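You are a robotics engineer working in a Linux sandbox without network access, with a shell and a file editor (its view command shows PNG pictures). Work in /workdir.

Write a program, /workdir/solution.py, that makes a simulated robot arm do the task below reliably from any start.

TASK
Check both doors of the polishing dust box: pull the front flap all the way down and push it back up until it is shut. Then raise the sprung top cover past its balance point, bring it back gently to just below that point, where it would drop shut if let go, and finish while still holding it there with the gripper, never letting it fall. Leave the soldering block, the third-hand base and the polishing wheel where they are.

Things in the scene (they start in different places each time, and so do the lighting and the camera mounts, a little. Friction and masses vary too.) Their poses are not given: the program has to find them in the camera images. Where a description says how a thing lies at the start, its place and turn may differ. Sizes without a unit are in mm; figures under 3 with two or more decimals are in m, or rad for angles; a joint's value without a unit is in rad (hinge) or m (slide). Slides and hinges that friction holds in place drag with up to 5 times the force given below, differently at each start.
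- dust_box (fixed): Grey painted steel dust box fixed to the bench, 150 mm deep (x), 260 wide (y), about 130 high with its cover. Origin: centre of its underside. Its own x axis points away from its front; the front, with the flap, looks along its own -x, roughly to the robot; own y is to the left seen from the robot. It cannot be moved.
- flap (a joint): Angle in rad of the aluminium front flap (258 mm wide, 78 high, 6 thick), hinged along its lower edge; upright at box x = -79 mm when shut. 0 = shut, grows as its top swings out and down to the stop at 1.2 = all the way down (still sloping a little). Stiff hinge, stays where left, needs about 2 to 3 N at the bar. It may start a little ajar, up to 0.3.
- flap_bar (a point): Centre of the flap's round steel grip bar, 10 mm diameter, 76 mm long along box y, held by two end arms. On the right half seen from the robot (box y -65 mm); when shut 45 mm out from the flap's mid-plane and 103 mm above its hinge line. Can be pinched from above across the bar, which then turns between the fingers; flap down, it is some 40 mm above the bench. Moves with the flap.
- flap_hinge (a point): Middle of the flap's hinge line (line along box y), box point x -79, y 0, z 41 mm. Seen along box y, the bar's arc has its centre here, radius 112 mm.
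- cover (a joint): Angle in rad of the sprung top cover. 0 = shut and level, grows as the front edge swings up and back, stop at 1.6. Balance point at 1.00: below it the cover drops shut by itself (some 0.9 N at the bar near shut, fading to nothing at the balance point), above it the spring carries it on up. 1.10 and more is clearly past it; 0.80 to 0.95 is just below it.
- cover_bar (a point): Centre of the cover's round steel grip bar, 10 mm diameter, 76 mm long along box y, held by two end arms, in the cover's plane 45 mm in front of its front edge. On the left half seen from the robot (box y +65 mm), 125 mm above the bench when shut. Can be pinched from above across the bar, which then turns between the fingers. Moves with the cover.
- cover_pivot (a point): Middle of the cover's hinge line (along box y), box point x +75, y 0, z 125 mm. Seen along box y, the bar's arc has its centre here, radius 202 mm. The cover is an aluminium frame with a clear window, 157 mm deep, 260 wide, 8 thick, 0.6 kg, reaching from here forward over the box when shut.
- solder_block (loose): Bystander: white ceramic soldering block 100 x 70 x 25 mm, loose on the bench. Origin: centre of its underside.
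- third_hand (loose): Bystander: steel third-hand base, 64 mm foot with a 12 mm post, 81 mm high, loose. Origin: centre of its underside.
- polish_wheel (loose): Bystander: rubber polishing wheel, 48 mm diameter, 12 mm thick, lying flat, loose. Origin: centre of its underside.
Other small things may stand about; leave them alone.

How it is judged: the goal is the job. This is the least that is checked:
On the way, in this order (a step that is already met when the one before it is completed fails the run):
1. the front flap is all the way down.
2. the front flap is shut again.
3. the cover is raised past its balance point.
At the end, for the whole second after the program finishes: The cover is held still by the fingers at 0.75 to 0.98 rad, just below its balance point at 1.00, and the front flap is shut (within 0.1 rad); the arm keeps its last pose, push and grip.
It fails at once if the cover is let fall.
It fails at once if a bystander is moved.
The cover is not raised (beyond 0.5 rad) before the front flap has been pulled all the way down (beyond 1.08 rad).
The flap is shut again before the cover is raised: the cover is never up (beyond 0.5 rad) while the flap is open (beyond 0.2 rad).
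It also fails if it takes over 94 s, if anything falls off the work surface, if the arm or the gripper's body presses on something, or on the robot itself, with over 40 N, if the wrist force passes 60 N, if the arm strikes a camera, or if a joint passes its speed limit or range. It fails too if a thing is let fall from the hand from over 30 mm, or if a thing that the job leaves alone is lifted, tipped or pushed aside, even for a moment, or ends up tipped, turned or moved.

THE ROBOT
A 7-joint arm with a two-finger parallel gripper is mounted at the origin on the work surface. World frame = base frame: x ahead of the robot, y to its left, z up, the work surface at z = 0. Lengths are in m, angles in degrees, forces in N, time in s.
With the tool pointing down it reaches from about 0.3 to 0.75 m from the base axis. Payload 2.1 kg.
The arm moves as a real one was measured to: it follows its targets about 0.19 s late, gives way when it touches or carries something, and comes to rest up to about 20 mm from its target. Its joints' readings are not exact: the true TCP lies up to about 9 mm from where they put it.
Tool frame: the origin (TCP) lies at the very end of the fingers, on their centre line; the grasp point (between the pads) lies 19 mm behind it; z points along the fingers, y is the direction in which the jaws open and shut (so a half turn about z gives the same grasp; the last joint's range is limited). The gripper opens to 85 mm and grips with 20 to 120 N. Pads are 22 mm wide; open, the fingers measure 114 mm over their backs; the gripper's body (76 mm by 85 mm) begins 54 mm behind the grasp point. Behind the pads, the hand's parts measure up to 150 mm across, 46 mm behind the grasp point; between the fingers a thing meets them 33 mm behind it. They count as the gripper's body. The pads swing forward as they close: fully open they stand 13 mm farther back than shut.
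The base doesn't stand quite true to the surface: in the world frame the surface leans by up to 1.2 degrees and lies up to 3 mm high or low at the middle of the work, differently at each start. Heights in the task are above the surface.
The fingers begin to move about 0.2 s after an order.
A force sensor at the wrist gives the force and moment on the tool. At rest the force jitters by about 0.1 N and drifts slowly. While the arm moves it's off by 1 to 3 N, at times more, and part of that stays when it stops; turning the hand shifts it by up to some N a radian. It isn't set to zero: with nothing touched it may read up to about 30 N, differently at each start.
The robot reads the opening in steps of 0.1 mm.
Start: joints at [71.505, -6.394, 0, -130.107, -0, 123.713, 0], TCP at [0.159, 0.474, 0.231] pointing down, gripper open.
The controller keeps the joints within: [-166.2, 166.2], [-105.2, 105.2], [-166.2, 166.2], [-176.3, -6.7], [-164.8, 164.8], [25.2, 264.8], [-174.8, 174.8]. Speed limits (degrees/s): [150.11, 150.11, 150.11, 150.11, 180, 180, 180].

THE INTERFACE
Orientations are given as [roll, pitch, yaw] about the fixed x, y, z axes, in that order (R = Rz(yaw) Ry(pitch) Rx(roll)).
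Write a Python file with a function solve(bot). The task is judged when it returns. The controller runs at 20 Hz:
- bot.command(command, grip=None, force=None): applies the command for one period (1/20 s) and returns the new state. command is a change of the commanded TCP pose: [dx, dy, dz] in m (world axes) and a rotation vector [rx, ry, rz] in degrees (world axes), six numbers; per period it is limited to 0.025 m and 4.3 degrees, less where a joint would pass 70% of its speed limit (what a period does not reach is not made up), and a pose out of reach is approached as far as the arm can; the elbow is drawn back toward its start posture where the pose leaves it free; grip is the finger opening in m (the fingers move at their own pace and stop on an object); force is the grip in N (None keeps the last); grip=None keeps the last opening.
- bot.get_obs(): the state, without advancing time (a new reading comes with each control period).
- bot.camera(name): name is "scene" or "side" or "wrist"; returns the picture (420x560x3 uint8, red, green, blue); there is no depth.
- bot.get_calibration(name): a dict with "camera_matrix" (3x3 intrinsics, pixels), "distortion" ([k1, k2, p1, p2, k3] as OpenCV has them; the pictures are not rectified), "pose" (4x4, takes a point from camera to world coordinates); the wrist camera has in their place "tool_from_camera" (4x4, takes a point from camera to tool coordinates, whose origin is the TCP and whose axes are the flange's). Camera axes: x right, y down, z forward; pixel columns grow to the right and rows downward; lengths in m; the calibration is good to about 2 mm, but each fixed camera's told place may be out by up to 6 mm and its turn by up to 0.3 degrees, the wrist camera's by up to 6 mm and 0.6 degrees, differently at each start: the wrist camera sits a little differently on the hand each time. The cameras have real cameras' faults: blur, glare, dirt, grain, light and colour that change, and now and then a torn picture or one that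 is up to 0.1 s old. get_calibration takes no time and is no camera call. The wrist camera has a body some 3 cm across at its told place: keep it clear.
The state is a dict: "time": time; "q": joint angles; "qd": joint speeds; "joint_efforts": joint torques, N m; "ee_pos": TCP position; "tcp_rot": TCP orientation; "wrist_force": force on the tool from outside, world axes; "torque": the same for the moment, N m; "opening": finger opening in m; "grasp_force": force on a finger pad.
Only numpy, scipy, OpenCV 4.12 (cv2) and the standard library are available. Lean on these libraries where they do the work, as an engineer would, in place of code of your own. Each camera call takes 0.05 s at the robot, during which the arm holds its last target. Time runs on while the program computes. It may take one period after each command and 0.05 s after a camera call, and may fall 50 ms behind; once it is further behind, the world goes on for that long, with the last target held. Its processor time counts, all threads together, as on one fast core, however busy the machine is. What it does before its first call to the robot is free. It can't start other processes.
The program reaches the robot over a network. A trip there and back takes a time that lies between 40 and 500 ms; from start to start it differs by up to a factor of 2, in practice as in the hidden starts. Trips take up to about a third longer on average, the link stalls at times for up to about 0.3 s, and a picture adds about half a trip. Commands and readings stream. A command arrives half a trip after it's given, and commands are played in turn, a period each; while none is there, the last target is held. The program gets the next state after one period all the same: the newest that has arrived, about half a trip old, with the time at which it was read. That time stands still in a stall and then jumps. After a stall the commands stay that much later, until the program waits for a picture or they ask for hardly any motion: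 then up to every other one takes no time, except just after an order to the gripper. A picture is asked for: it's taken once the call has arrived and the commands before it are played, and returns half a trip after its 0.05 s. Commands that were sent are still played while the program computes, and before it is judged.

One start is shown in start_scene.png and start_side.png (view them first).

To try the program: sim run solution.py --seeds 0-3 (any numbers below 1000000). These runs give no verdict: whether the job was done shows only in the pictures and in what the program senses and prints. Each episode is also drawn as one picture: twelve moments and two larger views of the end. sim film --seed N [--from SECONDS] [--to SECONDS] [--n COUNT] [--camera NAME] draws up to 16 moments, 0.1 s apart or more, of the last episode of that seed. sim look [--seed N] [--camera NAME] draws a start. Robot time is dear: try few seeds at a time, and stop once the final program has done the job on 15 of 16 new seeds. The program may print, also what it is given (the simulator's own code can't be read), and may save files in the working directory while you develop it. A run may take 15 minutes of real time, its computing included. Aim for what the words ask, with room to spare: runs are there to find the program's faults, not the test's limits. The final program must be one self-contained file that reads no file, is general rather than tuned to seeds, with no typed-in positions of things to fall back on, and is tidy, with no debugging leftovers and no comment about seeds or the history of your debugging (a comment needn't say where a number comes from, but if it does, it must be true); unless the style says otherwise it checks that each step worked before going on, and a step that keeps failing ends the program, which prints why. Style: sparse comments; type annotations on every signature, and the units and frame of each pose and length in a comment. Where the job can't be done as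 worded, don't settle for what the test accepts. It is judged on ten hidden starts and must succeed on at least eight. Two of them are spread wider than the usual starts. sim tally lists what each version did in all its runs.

View /workdir/start_scene.png

View /workdir/start_side.png

```bash
cd /workdir; ls -la; sim --help; sim run --help; sim film --help; sim look --help; nproc; python3 -V
```

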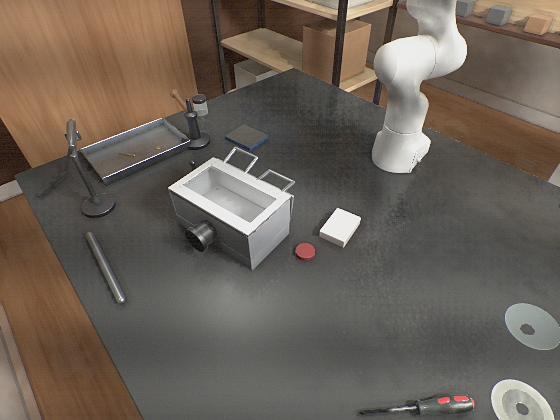

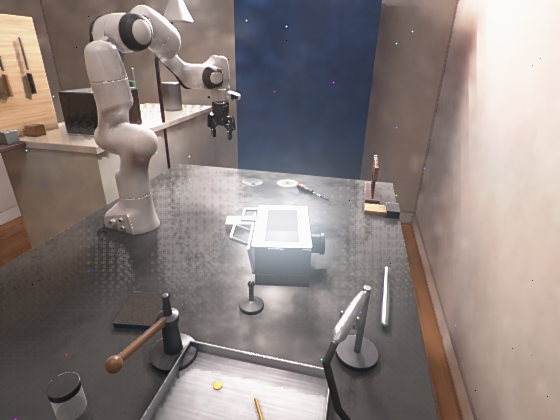

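```text
total 636
drwxr-xr-x  3 agent agent   4096 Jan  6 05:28 .
drwxr-xr-x 23 root  root    4096 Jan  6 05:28 ..
drwxr-xr-x  2 agent agent   4096 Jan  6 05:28 pics
-rw-r--r--  1 agent agent 371223 Jan  1  1970 start_scene.png
-rw-r--r--  1 agent agent 262669 Jan  1  1970 start_side.png
usage: sim [-h] {run,look,film,tally} ...

positional arguments:
  {run,look,film,tally}

options:
  -h, --help            show this help message and exit
usage: sim run [-h] [--seeds SEEDS] [--film] program

positional arguments:
  program

options:
  -h, --help     show this help message and exit
  --seeds SEEDS
  --film
usage: sim film [-h] [--seed SEED] [--from START] [--to STOP] [--n N]
                [--camera CAMERA]

options:
  -h, --help       show this help message and exit
  --seed SEED
  --from START
  --to STOP
  --n N
  --camera CAMERA
usage: sim look [-h] [--seed SEED] [--camera CAMERA]

options:
  -h, --help       show this help message and exit
  --seed SEED
  --camera CAMERA
4
Python 3.13.15
```

```bash
cd /workdir; for s in 0 1 2 3 4 5; do sim look --seed $s; done; sim look --seed 0 --camera wrist; ls pics; python3 -c "import cv2, scipy, numpy; print(cv2.__version__, scipy.__version__, numpy.__version__)"; pip list 2>/dev/null
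```

```text
picture: /workdir/pics/look_1.png
picture: /workdir/pics/look_2.png
picture: /workdir/pics/look_3.png
picture: /workdir/pics/look_4.png
picture: /workdir/pics/look_5.png
picture: /workdir/pics/look_6.png
picture: /workdir/pics/look_7.png
look_1.png
look_2.png
look_3.png
look_4.png
look_5.png
look_6.png
look_7.png
4.12.0 1.16.1 2.3.5
```

```bash
cd /workdir; python3 -c "
import cv2,numpy as np
ims=[cv2.imread(f'pics/look_{i}.png') for i in range(1,8)]
print([i.shape for i in ims])
cv2.imwrite('m.png',np.vstack([np.hstack(ims[0:3]),np.hstack(ims[3:6])]))
"
```

View /workdir/m.png

View /workdir/pics/look_7.png

```text
[(420, 560, 3), (420, 560, 3), (420, 560, 3), (420, 560, 3), (420, 560, 3), (420, 560, 3), (420, 560, 3)]
```

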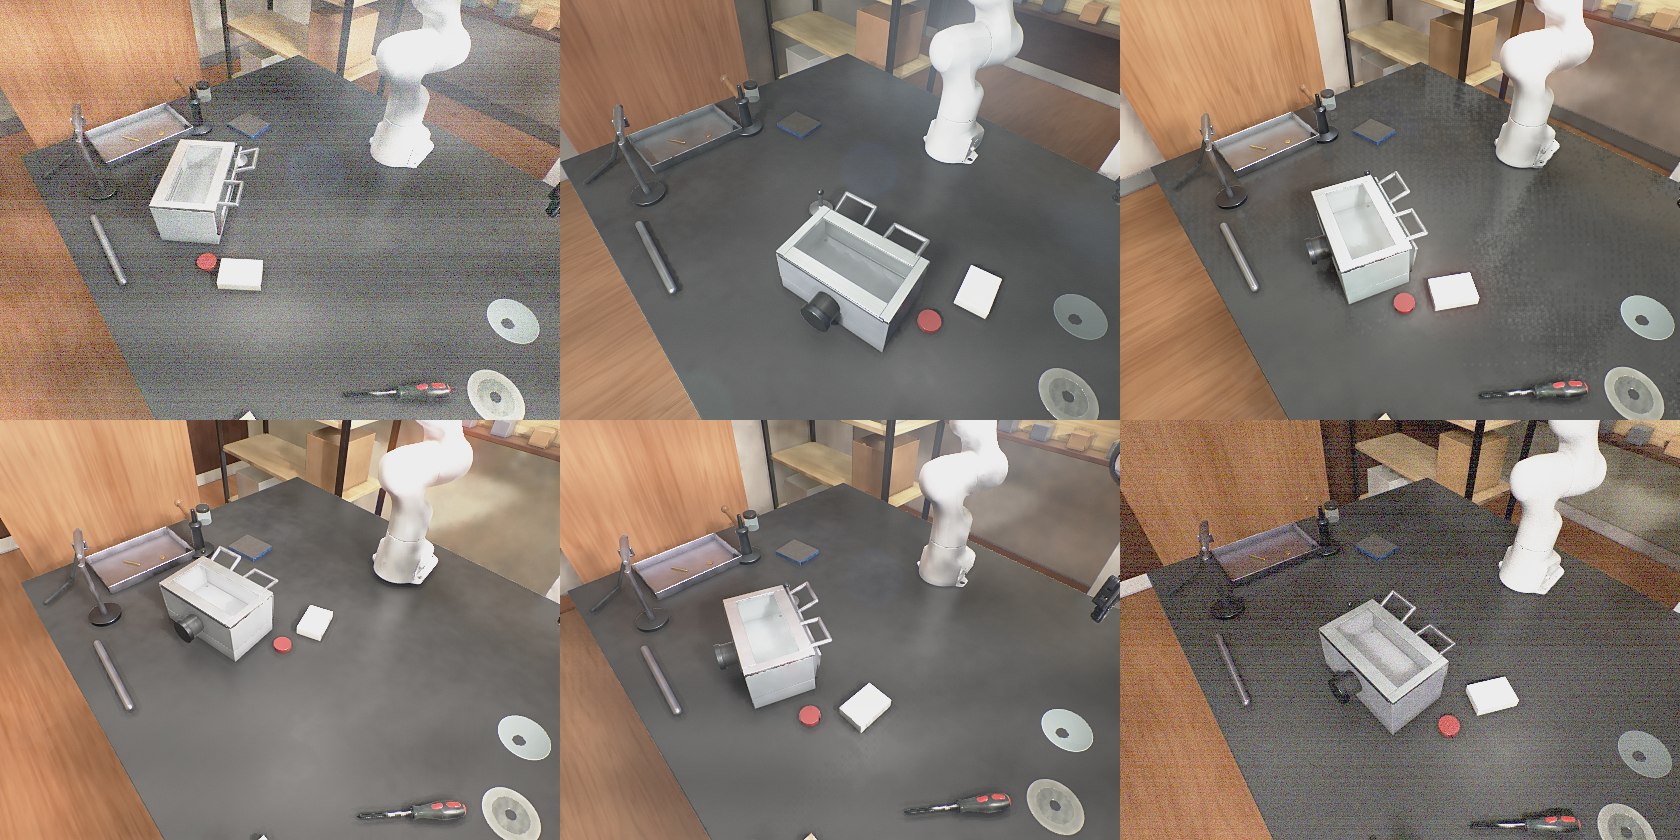

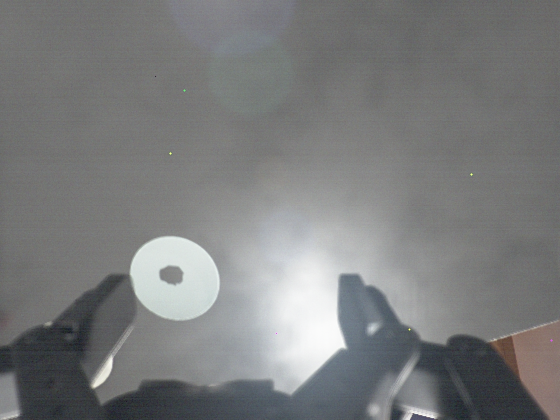

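```bash
mkdir -p /workdir/dev /workdir/data; cd /workdir; cat > dev/probe.py <<'EOF'
import numpy as np, cv2, pickle, time, os
from scipy.spatial.transform import Rotation as Rot
np.set_printoptions(precision=4, suppress=True, linewidth=160)
def solve(bot):
    s=bot.get_obs(); print(s)
    cal={n:bot.get_calibration(n) for n in ('scene','side','wrist')}
    print(cal)
    rec={'cal':cal,'shots':[],'log':[]}
    def shot(n):
        im=bot.camera(n); rec['shots'].append((n,im,bot.get_obs()))
    shot('scene');shot('side');shot('scene');shot('wrist')
    P=np.array(s['ee_pos']); R=Rot.from_euler('xyz',s['tcp_rot'],degrees=True)
    def go(p,r,T,hold=1.2,grip=None):
        nonlocal P,R
        n=int(T*20); p0=P.copy(); R0=R; rv=(r*R0.inv()).as_rotvec()
        for i in range(1,n+1+int(hold*20)):
            u=min(1,i/n); u=u*u*(3-2*u)
            pn=p0+(np.array(p)-p0)*u; Rn=Rot.from_rotvec(rv*u)*R0
            st=bot.command(np.r_[pn-P,(Rn*R.inv()).as_rotvec(degrees=True)],grip=grip)
            P,R=pn,Rn; rec['log'].append((P.copy(),R.as_matrix(),st))
        print(st['time'],'err',np.array(st['ee_pos'])-P,(Rot.from_euler('xyz',st['tcp_rot'],degrees=True)*R.inv()).as_rotvec(degrees=True),np.array(st['q']),np.array(st['wrist_force']))
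    R0=R
    print(R0.as_matrix())
    r0=Rot.from_euler('z',-71.5,degrees=True)*R0
    go([0.35,0.3,0.42],Rot.from_euler('z',-30,degrees=True)*R0,2,0)
    go([0.45,0,0.42],r0,2.5); shot('wrist')
    r1=Rot.from_euler('z',90,degrees=True)*r0
    go([0.45,0,0.35],r1,3); shot('wrist');shot('scene');shot('side')
    go([0.45,0,0.35],r1,0.1,1.5,grip=0.04); shot('wrist')
    go([0.45,0,0.35],r1,0.1,1.5,grip=0.01); shot('wrist');shot('side')
    pickle.dump(rec,open(f'data/probe_{int(time.time()*1000)%100000000}_{int(cal["scene"]["pose"][0][3]*1e5)}.pkl','wb'))
EOF
sim run dev/probe.py --seeds 1; ls data pics
```

```text
seed 1: ran (16.94 s)
  peaks (forces smoothed over 0.04 s; joint_speed as a share of its limit): {'wrist_N': 0.81, 'joint_speed': 0.25}
  printed:
    {'time': 0.0, 'q': array([  71.5054,   -6.0496,    0.0002, -130.0746,   -0.0003,  123.7189,   -0.0005]), 'qd': array([-0.0959, -0.0189,  0.1065,  0.0681,  0.0548,  0.1147,  0.0123]), 'joint_efforts': array([ -0.4329, -27.5503,  -0.582 ,  23.3959,   0.6673,   2.5521,  -0.06  ]), 'ee_pos': array([0.1585, 0.4739, 0.2286]), 'tcp_rot': array([179.9997,   0.3061,  71.5062]), 'wrist_force': array([ 0.939 , -6.1629, -2.7726]), 'torque': array([-0.0648,  0.0081, -0.0678]), 'grasp_force': 0.0, 'opening': 0.08537600000000001}
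    {'scene': {'camera_matrix': array([[358.7967,   0.    , 279.5   ],
           [  0.    , 358.7967, 209.5   ],
           [  0.    ,   0.    ,   1.    ]]), 'distortion': array([0., 0., 0., 0., 0.]), 'pose': array([[-0.7483,  0.4681, -0.4701,  0.8933],
           [ 0.6632,  0.546 , -0.5119,  0.4657],
           [ 0.0171, -0.6948, -0.719 ,  0.6939],
           [ 0.    ,  0.    ,  0.    ,  1.    ]])}, 'side': {'camera_matrix': array([[344.4525,   0.    , 272.1237],
           [  0.    , 343.56  , 211.4688],
           [  0.    ,   0.    ,   1.    ]]), 'distortion': array([-0.0514,  0.0538, -0.0002,  0.0007, -0.0175]), 'pose': array([[ 0.979 ,  0.0478, -0.1982,  0.741 ],
           [ 0.1995, -0.4258,  0.8826, -0.978 ],
           [-0.0422, -0.9035, -0.4264,  0.5931],
           [ 0.    ,  0.    ,  0.    ,  1.    ]])}, 'wrist': {'camera_matrix': array([[343.5075,   0.    , 277.6713],
           [  0.    , 342.6062, 212.4225],
           [  0.    ,   0.    ,   1.    ]]), 'distortion': array([-0.0511,  0.0548, -0.    ,  0.0004, -0.0177]), 'tool_from_camera': array([[ 0.    ,  0.9639,  0.2663, -0.0672],
           [-1.    ,  0.    , -0.    , -0.0202],
           [-0.    , -0.2663,  0.9639, -0.1428],
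           [ 0.    ,  0.    ,  0.    ,  1.    ]])}}
    [[ 0.3172  0.9484 -0.0017]
     [ 0.9483 -0.3172 -0.0051]
     [-0.0053  0.     -1.    ]]
    2.8583 err [-0.0122  0.0145 -0.0183] [ 1.1502 -0.1034  3.3782] [  54.4311  -18.6781  -10.1012 -117.1933   -2.485    99.3329    0.3409] [ 1.5223 -6.2036 -3.0411]
    6.5417 err [-0.0032 -0.0023 -0.0035] [-0.7079  0.1057  0.1184] [  13.4333  -20.3232  -10.9634 -116.2343   -4.4955   95.7841    3.5009] [ 0.4147 -5.9023 -2.8696]
    11.0 err [-0.0023 -0.0018  0.0016] [-0.4965  1.2472 -0.6136] [   8.3998  -19.3803   -7.1344 -124.9271   -3.2217  104.3867  -86.8678] [ 1.308  -6.1    -2.7827]
    13.2833 err [-0.0024 -0.0017  0.0016] [-0.4652  1.2585 -0.6087] [   4.9778  -19.2807   -4.1511 -124.9454   -2.1791  104.423   -87.7603] [ 1.305  -6.0172 -2.5994]
    15.125 err [-0.0024 -0.0016  0.0016] [-0.4511  1.2725 -0.6084] [   3.1821  -19.2404   -2.5877 -124.9468   -1.6378  104.4312  -88.2268] [ 1.2441 -6.0265 -2.6171]
seed 1 drawn, picture: /workdir/pics/film_1_1.png
1 run
data:
probe_13465829_89325.pkl

pics:
film_1_1.png
look_1.png
look_2.png
look_3.png
look_4.png
look_5.png
look_6.png
look_7.png
```

```bash
cd /workdir; python3 -c "
import pickle,glob,cv2,numpy as np
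r=pickle.load(open(glob.glob('data/probe*')[0],'rb'))
ims=[s[1][:,:,::-1] for s in r['shots']]
print([(s[0],s[2]['time'],s[2]['opening']) for s in r['shots']])
cv2.imwrite('m.png',np.vstack([np.hstack([ims[4],ims[5],ims[6]]),np.hstack([ims[7],ims[8],ims[9]])]))
np.set_printoptions(precision=4,suppress=True,linewidth=150)
for P,R,s in r['log'][30:175:4]: print(round(s['time'],2),P,s['ee_pos']-P,s['wrist_force'])
"
```

View /workdir/m.png

View /workdir/pics/film_1_1.png

```text
[('scene', 0.1667, 0.08537600000000001), ('side', 0.3917, 0.08537600000000001), ('scene', 0.6333, 0.08537600000000001), ('wrist', 0.85, 0.08537600000000001), ('wrist', 6.7917, 0.08537600000000001), ('wrist', 11.25, 0.08537600000000001), ('scene', 11.45, 0.08537600000000001), ('side', 11.675, 0.08537600000000001), ('wrist', 13.5333, 0.04002), ('wrist', 15.375, 0.009976), ('side', 15.5333, 0.009976)]
2.41 [0.3253 0.3224 0.3953] [-0.0362  0.0384 -0.0447] [ 1.0774 -6.5556 -2.3561]
2.61 [0.3418 0.3075 0.4118] [-0.0276  0.0298 -0.0354] [ 0.9049 -6.0644 -1.8932]
2.81 [0.3496 0.3003 0.4196] [-0.0156  0.0181 -0.0223] [ 1.0406 -6.5187 -1.9769]
3.02 [0.351  0.2969 0.42  ] [-0.0046  0.0085 -0.0076] [ 1.2245 -6.4572 -2.5432]
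3.21 [0.3553 0.284  0.42  ] [-0.0047  0.0169 -0.003 ] [ 1.2238 -6.1854 -3.038 ]
3.41 [0.3624 0.2628 0.42  ] [-0.0083  0.0327 -0.0034] [ 0.9208 -5.8865 -2.6331]
3.61 [0.3716 0.2352 0.42  ] [-0.0088  0.0467 -0.0039] [ 0.7982 -5.667  -3.7137]
3.82 [0.3823 0.203  0.42  ] [-0.0073  0.0559 -0.0023] [ 1.404  -5.681  -3.1039]
4.01 [0.394 0.168 0.42 ] [-0.0081  0.0623 -0.0008] [ 0.3515 -5.3945 -3.4546]
4.19 [0.406 0.132 0.42 ] [-0.0095  0.0659 -0.0003] [ 0.3905 -6.4399 -2.9487]
4.42 [0.4177 0.097  0.42  ] [-0.0081  0.0593 -0.0002] [ 0.9764 -6.4869 -2.5581]
4.6 [0.4284 0.0648 0.42  ] [-0.0084  0.0578 -0.0003] [ 1.5426 -6.4553 -2.0113]
4.81 [0.4376 0.0372 0.42  ] [-0.0083  0.0488 -0.0012] [ 0.7665 -6.1626 -2.5887]
5.02 [0.4447 0.016  0.42  ] [-0.0099  0.0373 -0.0019] [ 0.5862 -6.6837 -2.0793]
5.21 [0.449  0.0031 0.42  ] [-0.0111  0.0258 -0.0031] [ 0.7648 -6.1848 -3.0309]
5.41 [0.45 0.   0.42] [-0.0076  0.0103 -0.0036] [ 0.2896 -6.6227 -3.2811]
5.61 [0.45 0.   0.42] [-0.0039 -0.0004 -0.0041] [ 0.5376 -6.2278 -2.9292]
5.81 [0.45 0.   0.42] [-0.0028 -0.0025 -0.0042] [ 0.4906 -6.2209 -2.8831]
6.01 [0.45 0.   0.42] [-0.0028 -0.0024 -0.0038] [ 0.3396 -5.9384 -2.7621]
6.2 [0.45 0.   0.42] [-0.003  -0.0025 -0.0035] [ 0.3165 -5.8531 -2.7487]
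6.41 [0.45 0.   0.42] [-0.0031 -0.0024 -0.0035] [ 0.242  -5.9993 -2.7161]
6.86 [0.45   0.     0.4199] [-0.0033 -0.0021 -0.0035] [ 0.6126 -5.732  -2.8213]
7.05 [0.45   0.     0.4186] [-0.0033 -0.0021 -0.0023] [ 0.756  -6.0144 -2.9553]
7.26 [0.45   0.     0.4157] [-0.0033 -0.0018  0.0005] [ 0.4644 -6.1446 -2.8334]
7.46 [0.45   0.     0.4116] [-0.0032 -0.0019  0.0039] [ 0.5712 -6.1284 -2.4198]
7.66 [0.45   0.     0.4063] [-0.0029 -0.0023  0.0073] [ 0.2477 -6.5105 -2.529 ]
7.86 [0.45   0.     0.4003] [-0.0018 -0.0023  0.0108] [ 0.4782 -6.0771 -2.8326]
8.04 [0.45   0.     0.3937] [-0.001  -0.002   0.0127] [ 0.257  -6.0197 -2.9447]
8.26 [0.45   0.     0.3867] [-0.0008 -0.0015  0.0127] [ 0.4609 -6.4076 -2.7808]
8.44 [0.45   0.     0.3798] [-0.0006 -0.001   0.0133] [ 0.6535 -6.015  -3.01  ]
8.65 [0.45  0.    0.373] [-0.0006 -0.0012  0.0127] [ 0.6666 -6.0485 -2.8607]
8.85 [0.45   0.     0.3666] [-0.0006 -0.002   0.012 ] [ 1.0835 -6.4397 -2.6427]
9.06 [0.45   0.     0.3609] [-0.0007 -0.0025  0.0106] [ 1.504  -6.3233 -3.073 ]
9.25 [0.45   0.     0.3562] [-0.0009 -0.0025  0.0094] [ 1.3359 -5.8846 -2.5707]
9.43 [0.45   0.     0.3526] [-0.0012 -0.0023  0.0081] [ 1.059  -5.9894 -2.5856]
9.65 [0.45   0.     0.3505] [-0.0015 -0.002   0.0055] [ 1.2561 -6.2808 -2.7563]
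9.86 [0.45 0.   0.35] [-0.0017 -0.0017  0.0028] [ 1.1626 -6.1271 -2.8392]
```

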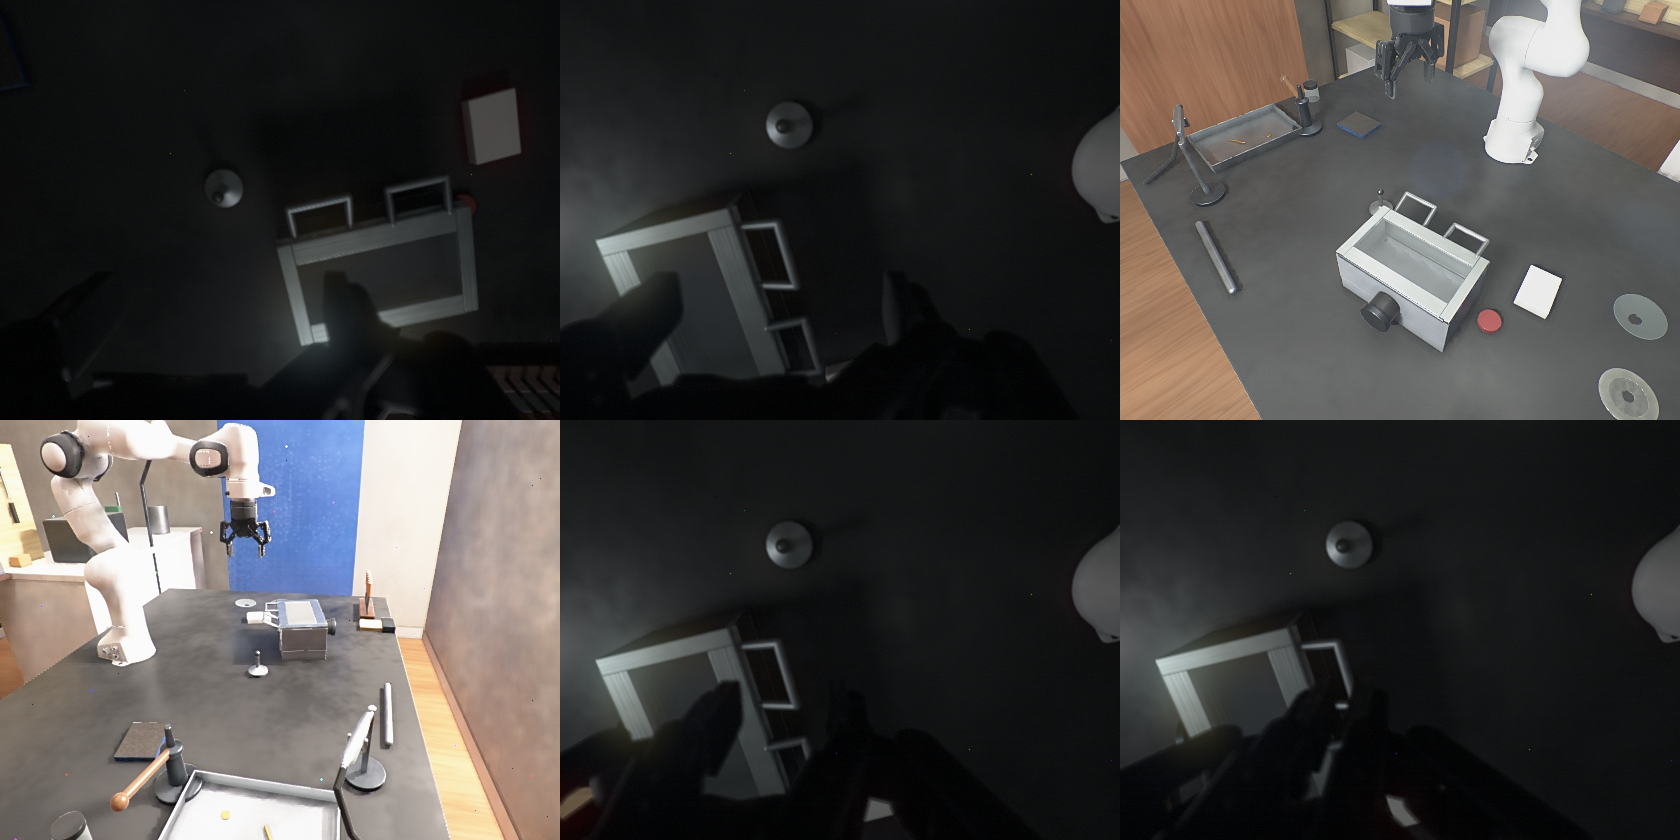

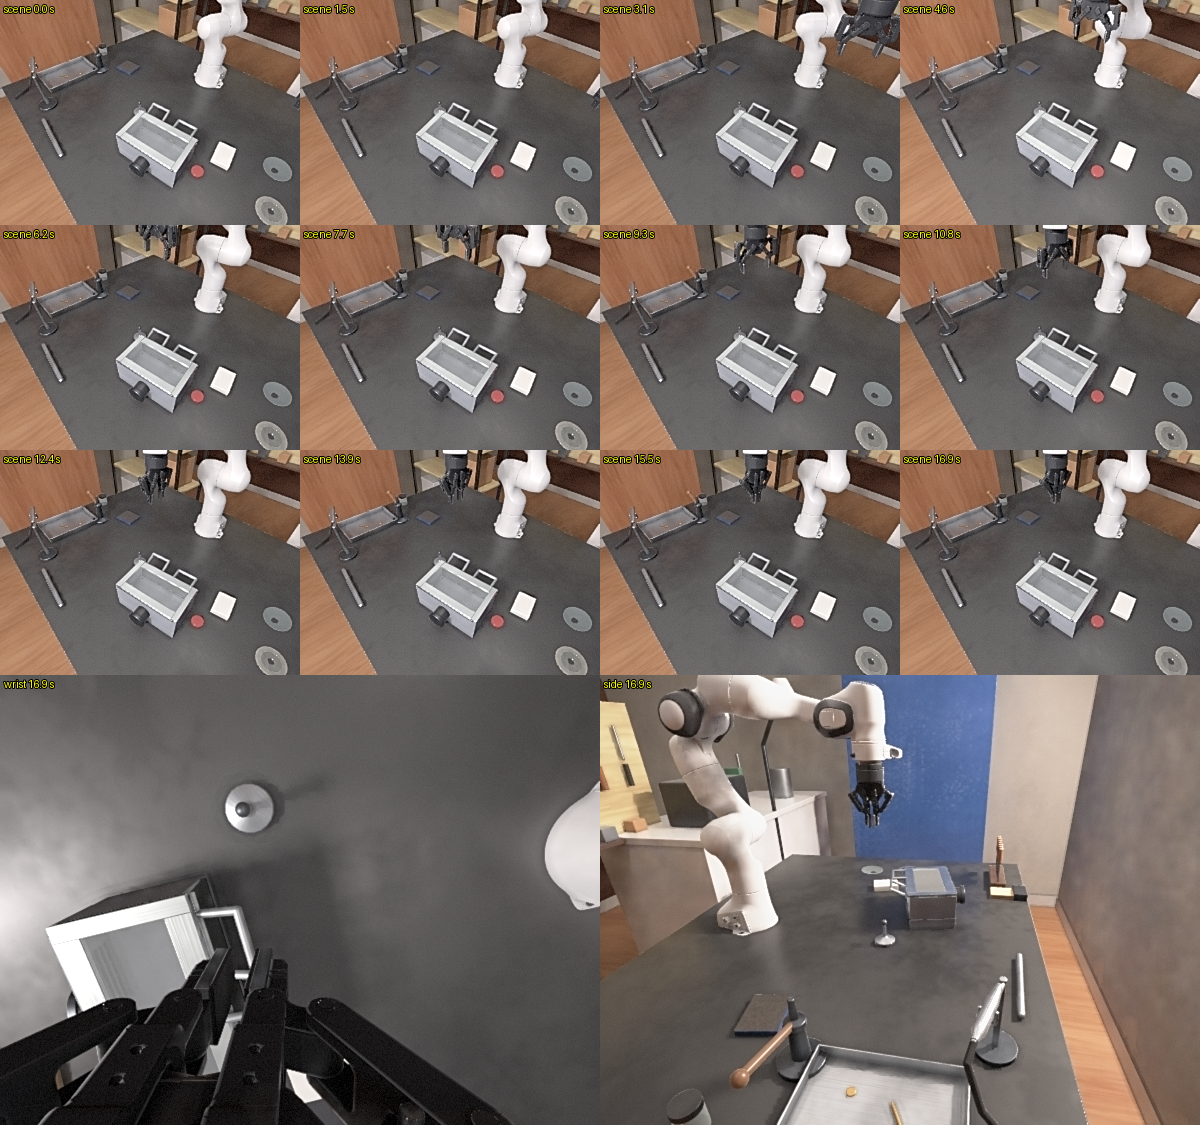

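```bash
cd /workdir; python3 -c "
import pickle,glob,cv2,numpy as np
r=pickle.load(open(glob.glob('data/probe*')[0],'rb'))
ims=[s[1][:,:,::-1] for s in r['shots']]
def z(im,x,y,w,h,f,g=1):
    c=im[y:y+h,x:x+w].astype(np.float32)/255
    c=(c/c.max())**g
    return cv2.resize((c*255).astype(np.uint8),None,fx=f,fy=f,interpolation=cv2.INTER_CUBIC)
a=z(ims[0],195,175,200,180,4); b=z(ims[4],260,165,240,190,3.3,0.6); c=z(ims[5],20,170,260,220,3,0.6); d=z(ims[7],230,160,130,100,6)
o=np.zeros((1400,1600,3),np.uint8)
for im,(y,x) in zip([a,b,c,d],[(0,0),(0,800),(720,0),(720,800)]): o[y:y+im.shape[0],x:x+im.shape[1]]=im
cv2.imwrite('m.png',o)
"
```

View /workdir/m.png

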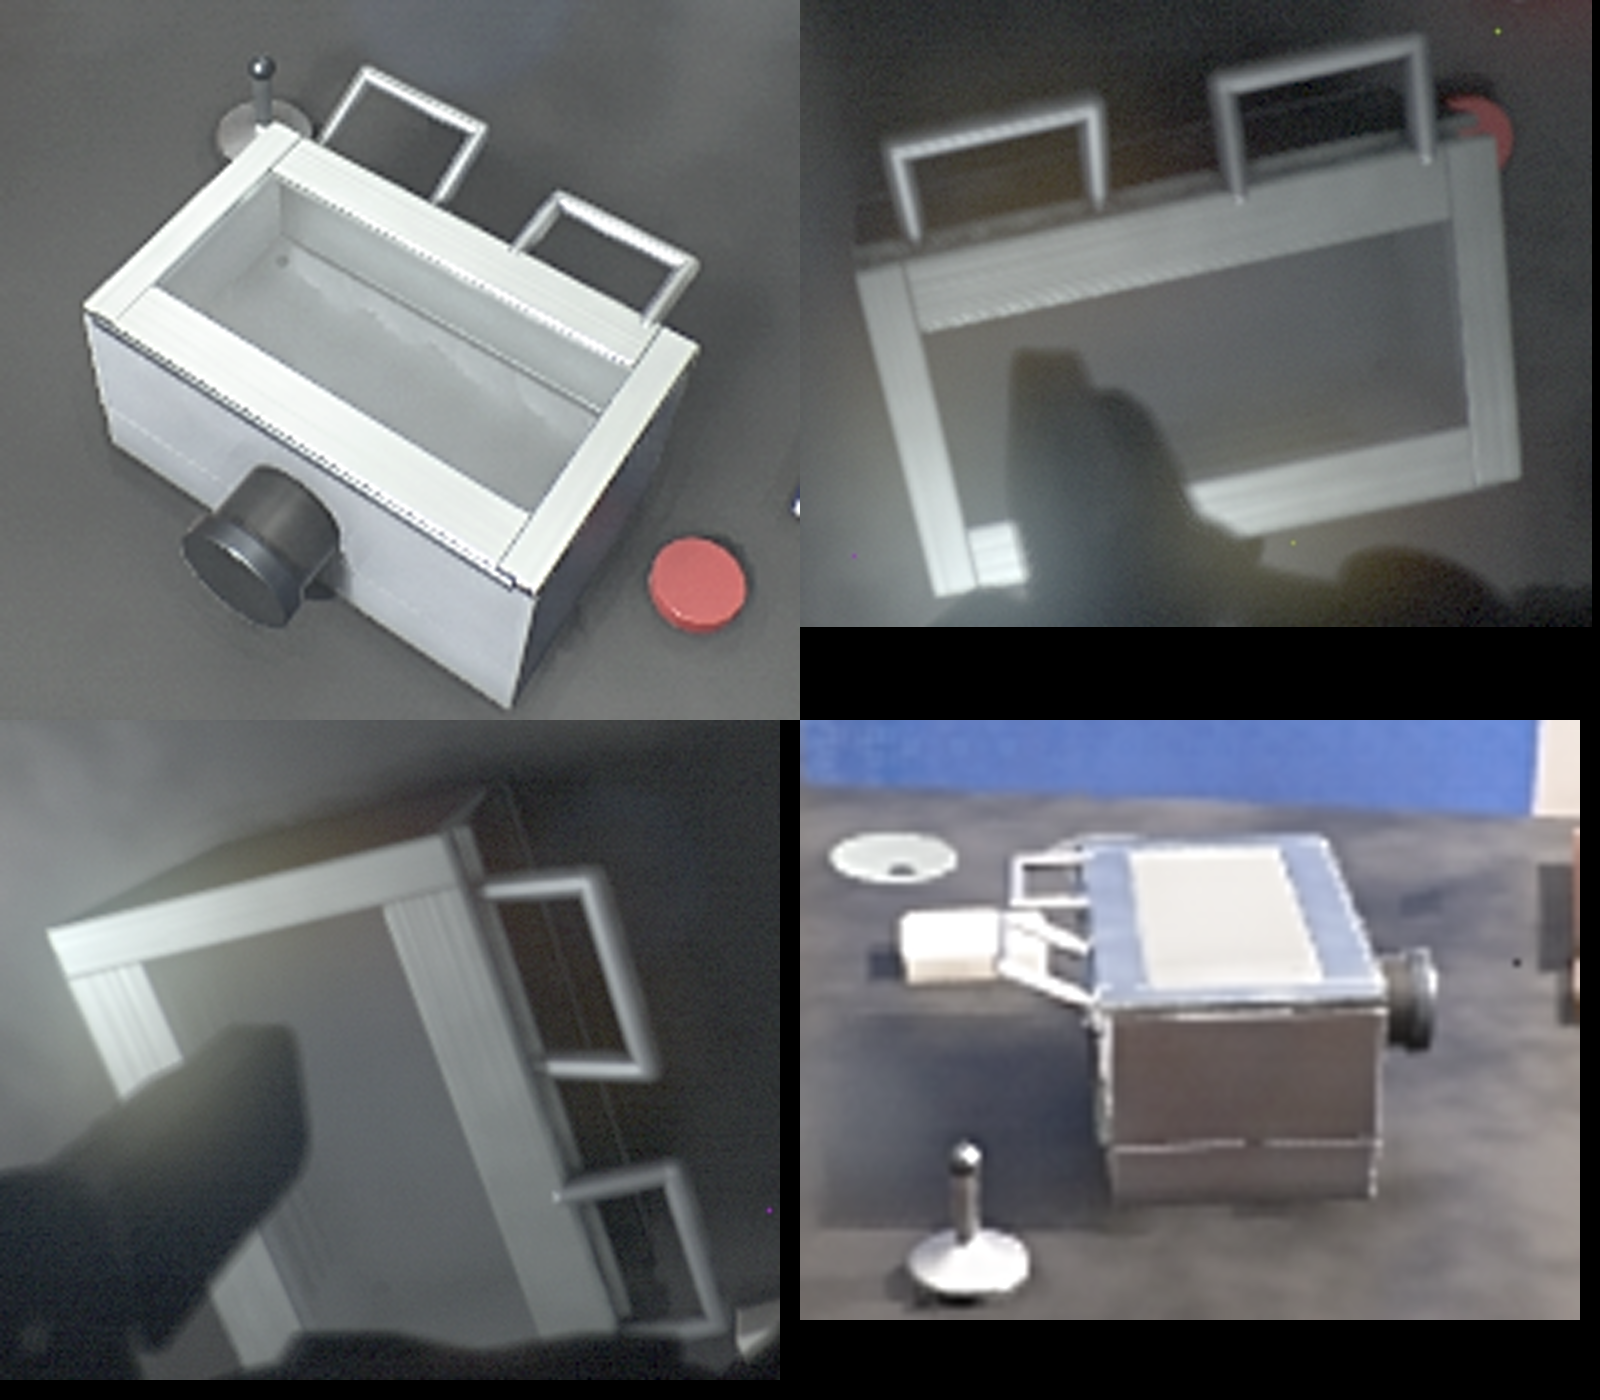

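```bash
cd /workdir; cat > dev/meas.py <<'EOF'
import pickle,glob,cv2,numpy as np
from scipy.spatial.transform import Rotation as Rot
np.set_printoptions(precision=4,suppress=True,linewidth=150)
r=pickle.load(open(glob.glob('data/probe*')[0],'rb'))
def cam(i):
    n,im,s=r['shots'][i]; c=r['cal'][n]
    if n=='wrist':
        T=np.eye(4);T[:3,:3]=Rot.from_euler('xyz',s['tcp_rot'],degrees=True).as_matrix();T[:3,3]=s['ee_pos'];T=T@c['tool_from_camera']
    else: T=c['pose']
    return im,c['camera_matrix'],c['distortion'],T
def bp(i,uv,z):
    im,K,D,T=cam(i); n=cv2.undistortPoints(np.array(uv,float).reshape(-1,1,2),K,D).reshape(-1,2)
    d=np.c_[n,np.ones(len(n))]@T[:3,:3].T
    return T[:3,3]+d*((z-T[2,3])/d[:,2])[:,None]
a=np.array([[270,122],[697,345],[533,590],[85,305]])/4+[195,175]-.375
A=bp(0,a,.129);print(A,np.linalg.norm(A-np.roll(A,1,0),axis=1))
b=(np.array([[858,270],[1496,136],[1521,478],[937,597]])-[800,0])/3.3+[260,165]-.35
B=bp(4,b,.129);print(B,np.linalg.norm(B-np.roll(B,1,0),axis=1))
outs=[]
for i,Q in((0,A),(4,B),(5,B)):
    y=(Q[1]-Q[0]+Q[2]-Q[3]);y/=np.linalg.norm(y);x=np.cross(y,[0,0,1]);o=Q.mean(0)+x*.0035
    print(o,np.degrees(np.arctan2(x[1],x[0])))
    gx,gy=np.meshgrid(np.arange(-160,100,.4),np.arange(-150,150,.4))
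    P=o+gx[...,None]*1e-3*x+gy[...,None]*1e-3*y
    im,K,D,T=cam(i);Pc=(P.reshape(-1,3)-T[:3,3])@T[:3,:3]
    uv=cv2.projectPoints(Pc,np.zeros(3),np.zeros(3),K,D)[0].reshape(*gx.shape,2).astype(np.float32)
    w=cv2.remap(im,uv[...,0],uv[...,1],cv2.INTER_CUBIC).astype(np.float32);w=((w/w.max())**.7*255).astype(np.uint8)[:,:,::-1].copy()
    for k in range(-160,100,20): cv2.line(w,(int((k+160)/.4),0),(int((k+160)/.4),750),(0,120,0),1);cv2.putText(w,str(k),(int((k+160)/.4),12),0,.4,(0,255,255))
    for k in range(-140,150,20): cv2.line(w,(0,int((k+150)/.4)),(650,int((k+150)/.4)),(0,120,0),1);cv2.putText(w,str(k),(0,int((k+150)/.4)),0,.4,(0,255,255))
    outs.append(w)
cv2.imwrite('m.png',np.hstack(outs))
EOF
python3 dev/meas.py
```

View /workdir/m.png

```text
[[0.5441 0.0284 0.129 ]
 [0.4843 0.2794 0.129 ]
 [0.637  0.314  0.129 ]
 [0.6936 0.0667 0.129 ]] [0.1543 0.2581 0.1566 0.2537]
[[0.5433 0.0136 0.129 ]
 [0.4871 0.2642 0.129 ]
 [0.6382 0.297  0.129 ]
 [0.6976 0.048  0.129 ]] [0.1581 0.2568 0.1546 0.2559]
[0.5932 0.1729 0.129 ] 13.164583833817318
[0.595  0.1565 0.129 ] 13.033494052383618
[0.595  0.1565 0.129 ] 13.033494052383618
```

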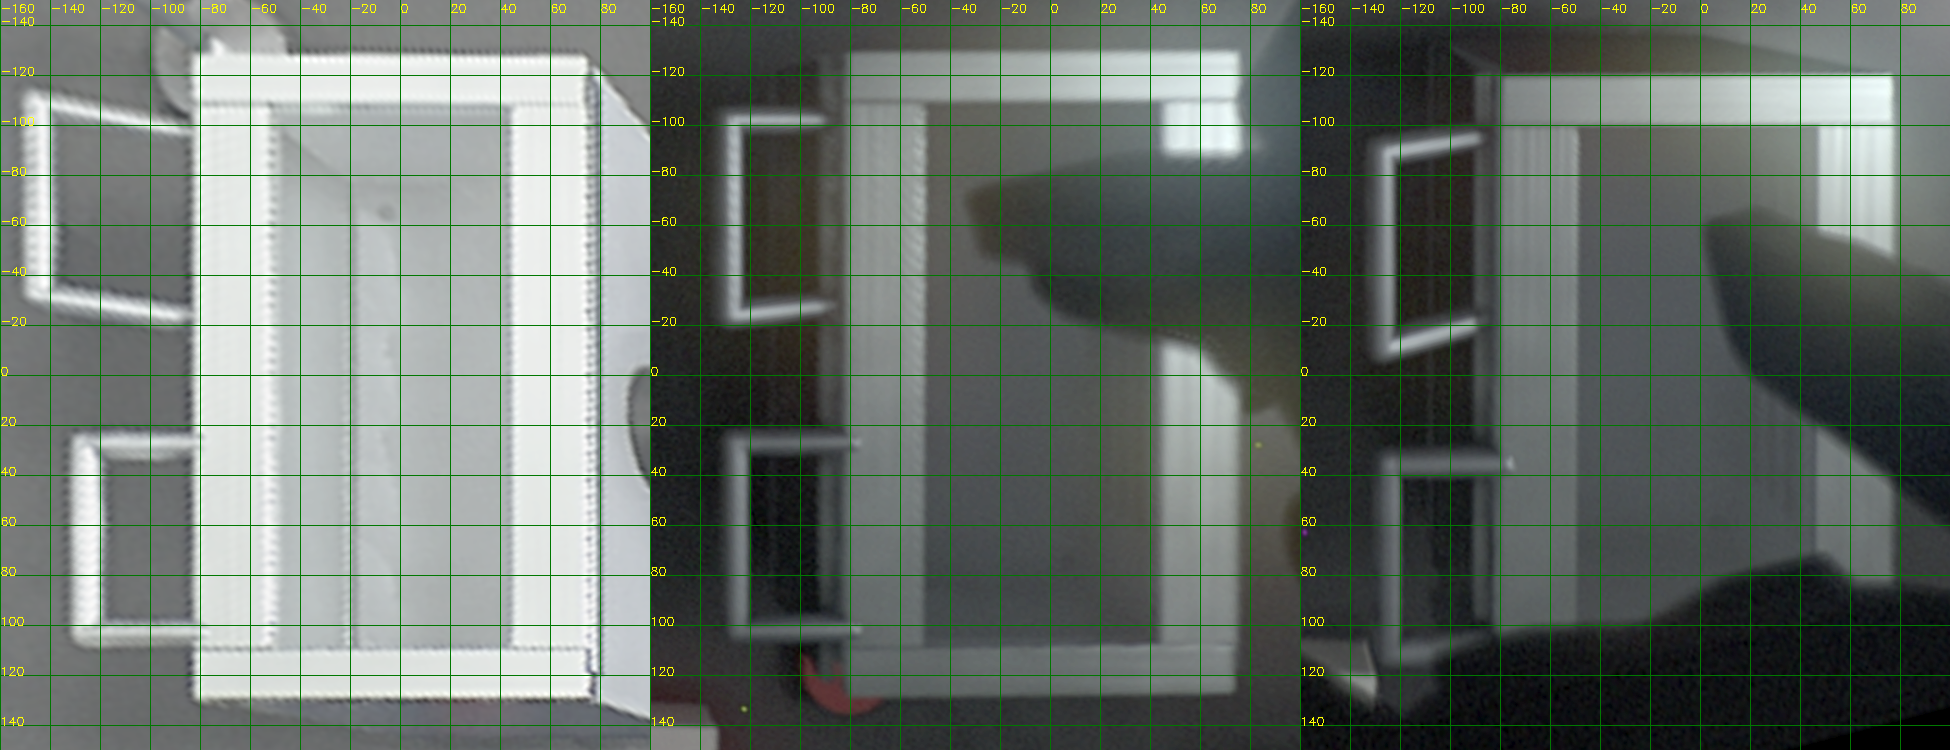

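```bash
cd /workdir; cat > dev/stills.py <<'EOF'
import numpy as np, pickle
def solve(bot):
    cal={n:bot.get_calibration(n) for n in ('scene','side','wrist')}
    rec={'cal':cal,'shots':[]}
    for n in ('scene','scene','scene','side'):
        im=bot.camera(n); rec['shots'].append((n,im,bot.get_obs()))
    key=int(cal["scene"]["pose"][0][3]*1e5)
    print(key,[round(s[2]['time'],2) for s in rec['shots']])
    pickle.dump(rec,open(f'data/still_{key}.pkl','wb'))
EOF
sim run dev/stills.py --seeds 0-13 | grep -v -e peaks -e printed -e drawn
```

```text
seed 0: ran (2.49 s)
    87877 [0.19, 0.52, 0.82, 1.12]
seed 1: ran (2.22 s)
    89325 [0.17, 0.39, 0.63, 0.85]
seed 2: ran (2.48 s)
    89466 [0.26, 0.55, 0.83, 1.08]
seed 3: ran (2.6 s)
    88258 [0.23, 0.57, 0.91, 1.22]
seed 4: ran (2.13 s)
    90222 [0.17, 0.35, 0.57, 0.78]
seed 5: ran (2.25 s)
    88522 [0.12, 0.5, 0.7, 0.9]
seed 6: ran (2.18 s)
    89087 [0.17, 0.4, 0.61, 0.82]
seed 7: ran (2.1 s)
    86421 [0.14, 0.36, 0.57, 0.76]
seed 8: ran (2.14 s)
    91534 [0.17, 0.37, 0.59, 0.79]
seed 9: ran (2.07 s)
    89553 [0.14, 0.33, 0.53, 0.72]
seed 10: ran (2.51 s)
    89184 [0.23, 0.52, 0.82, 1.13]
seed 11: ran (2.54 s)
    86764 [0.23, 0.55, 0.86, 1.13]
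seed 12: ran (2.24 s)
    87475 [0.16, 0.42, 0.65, 0.88]
seed 13: ran (2.38 s)
    91201 [0.17, 0.46, 0.73, 1.01]
14 run
```

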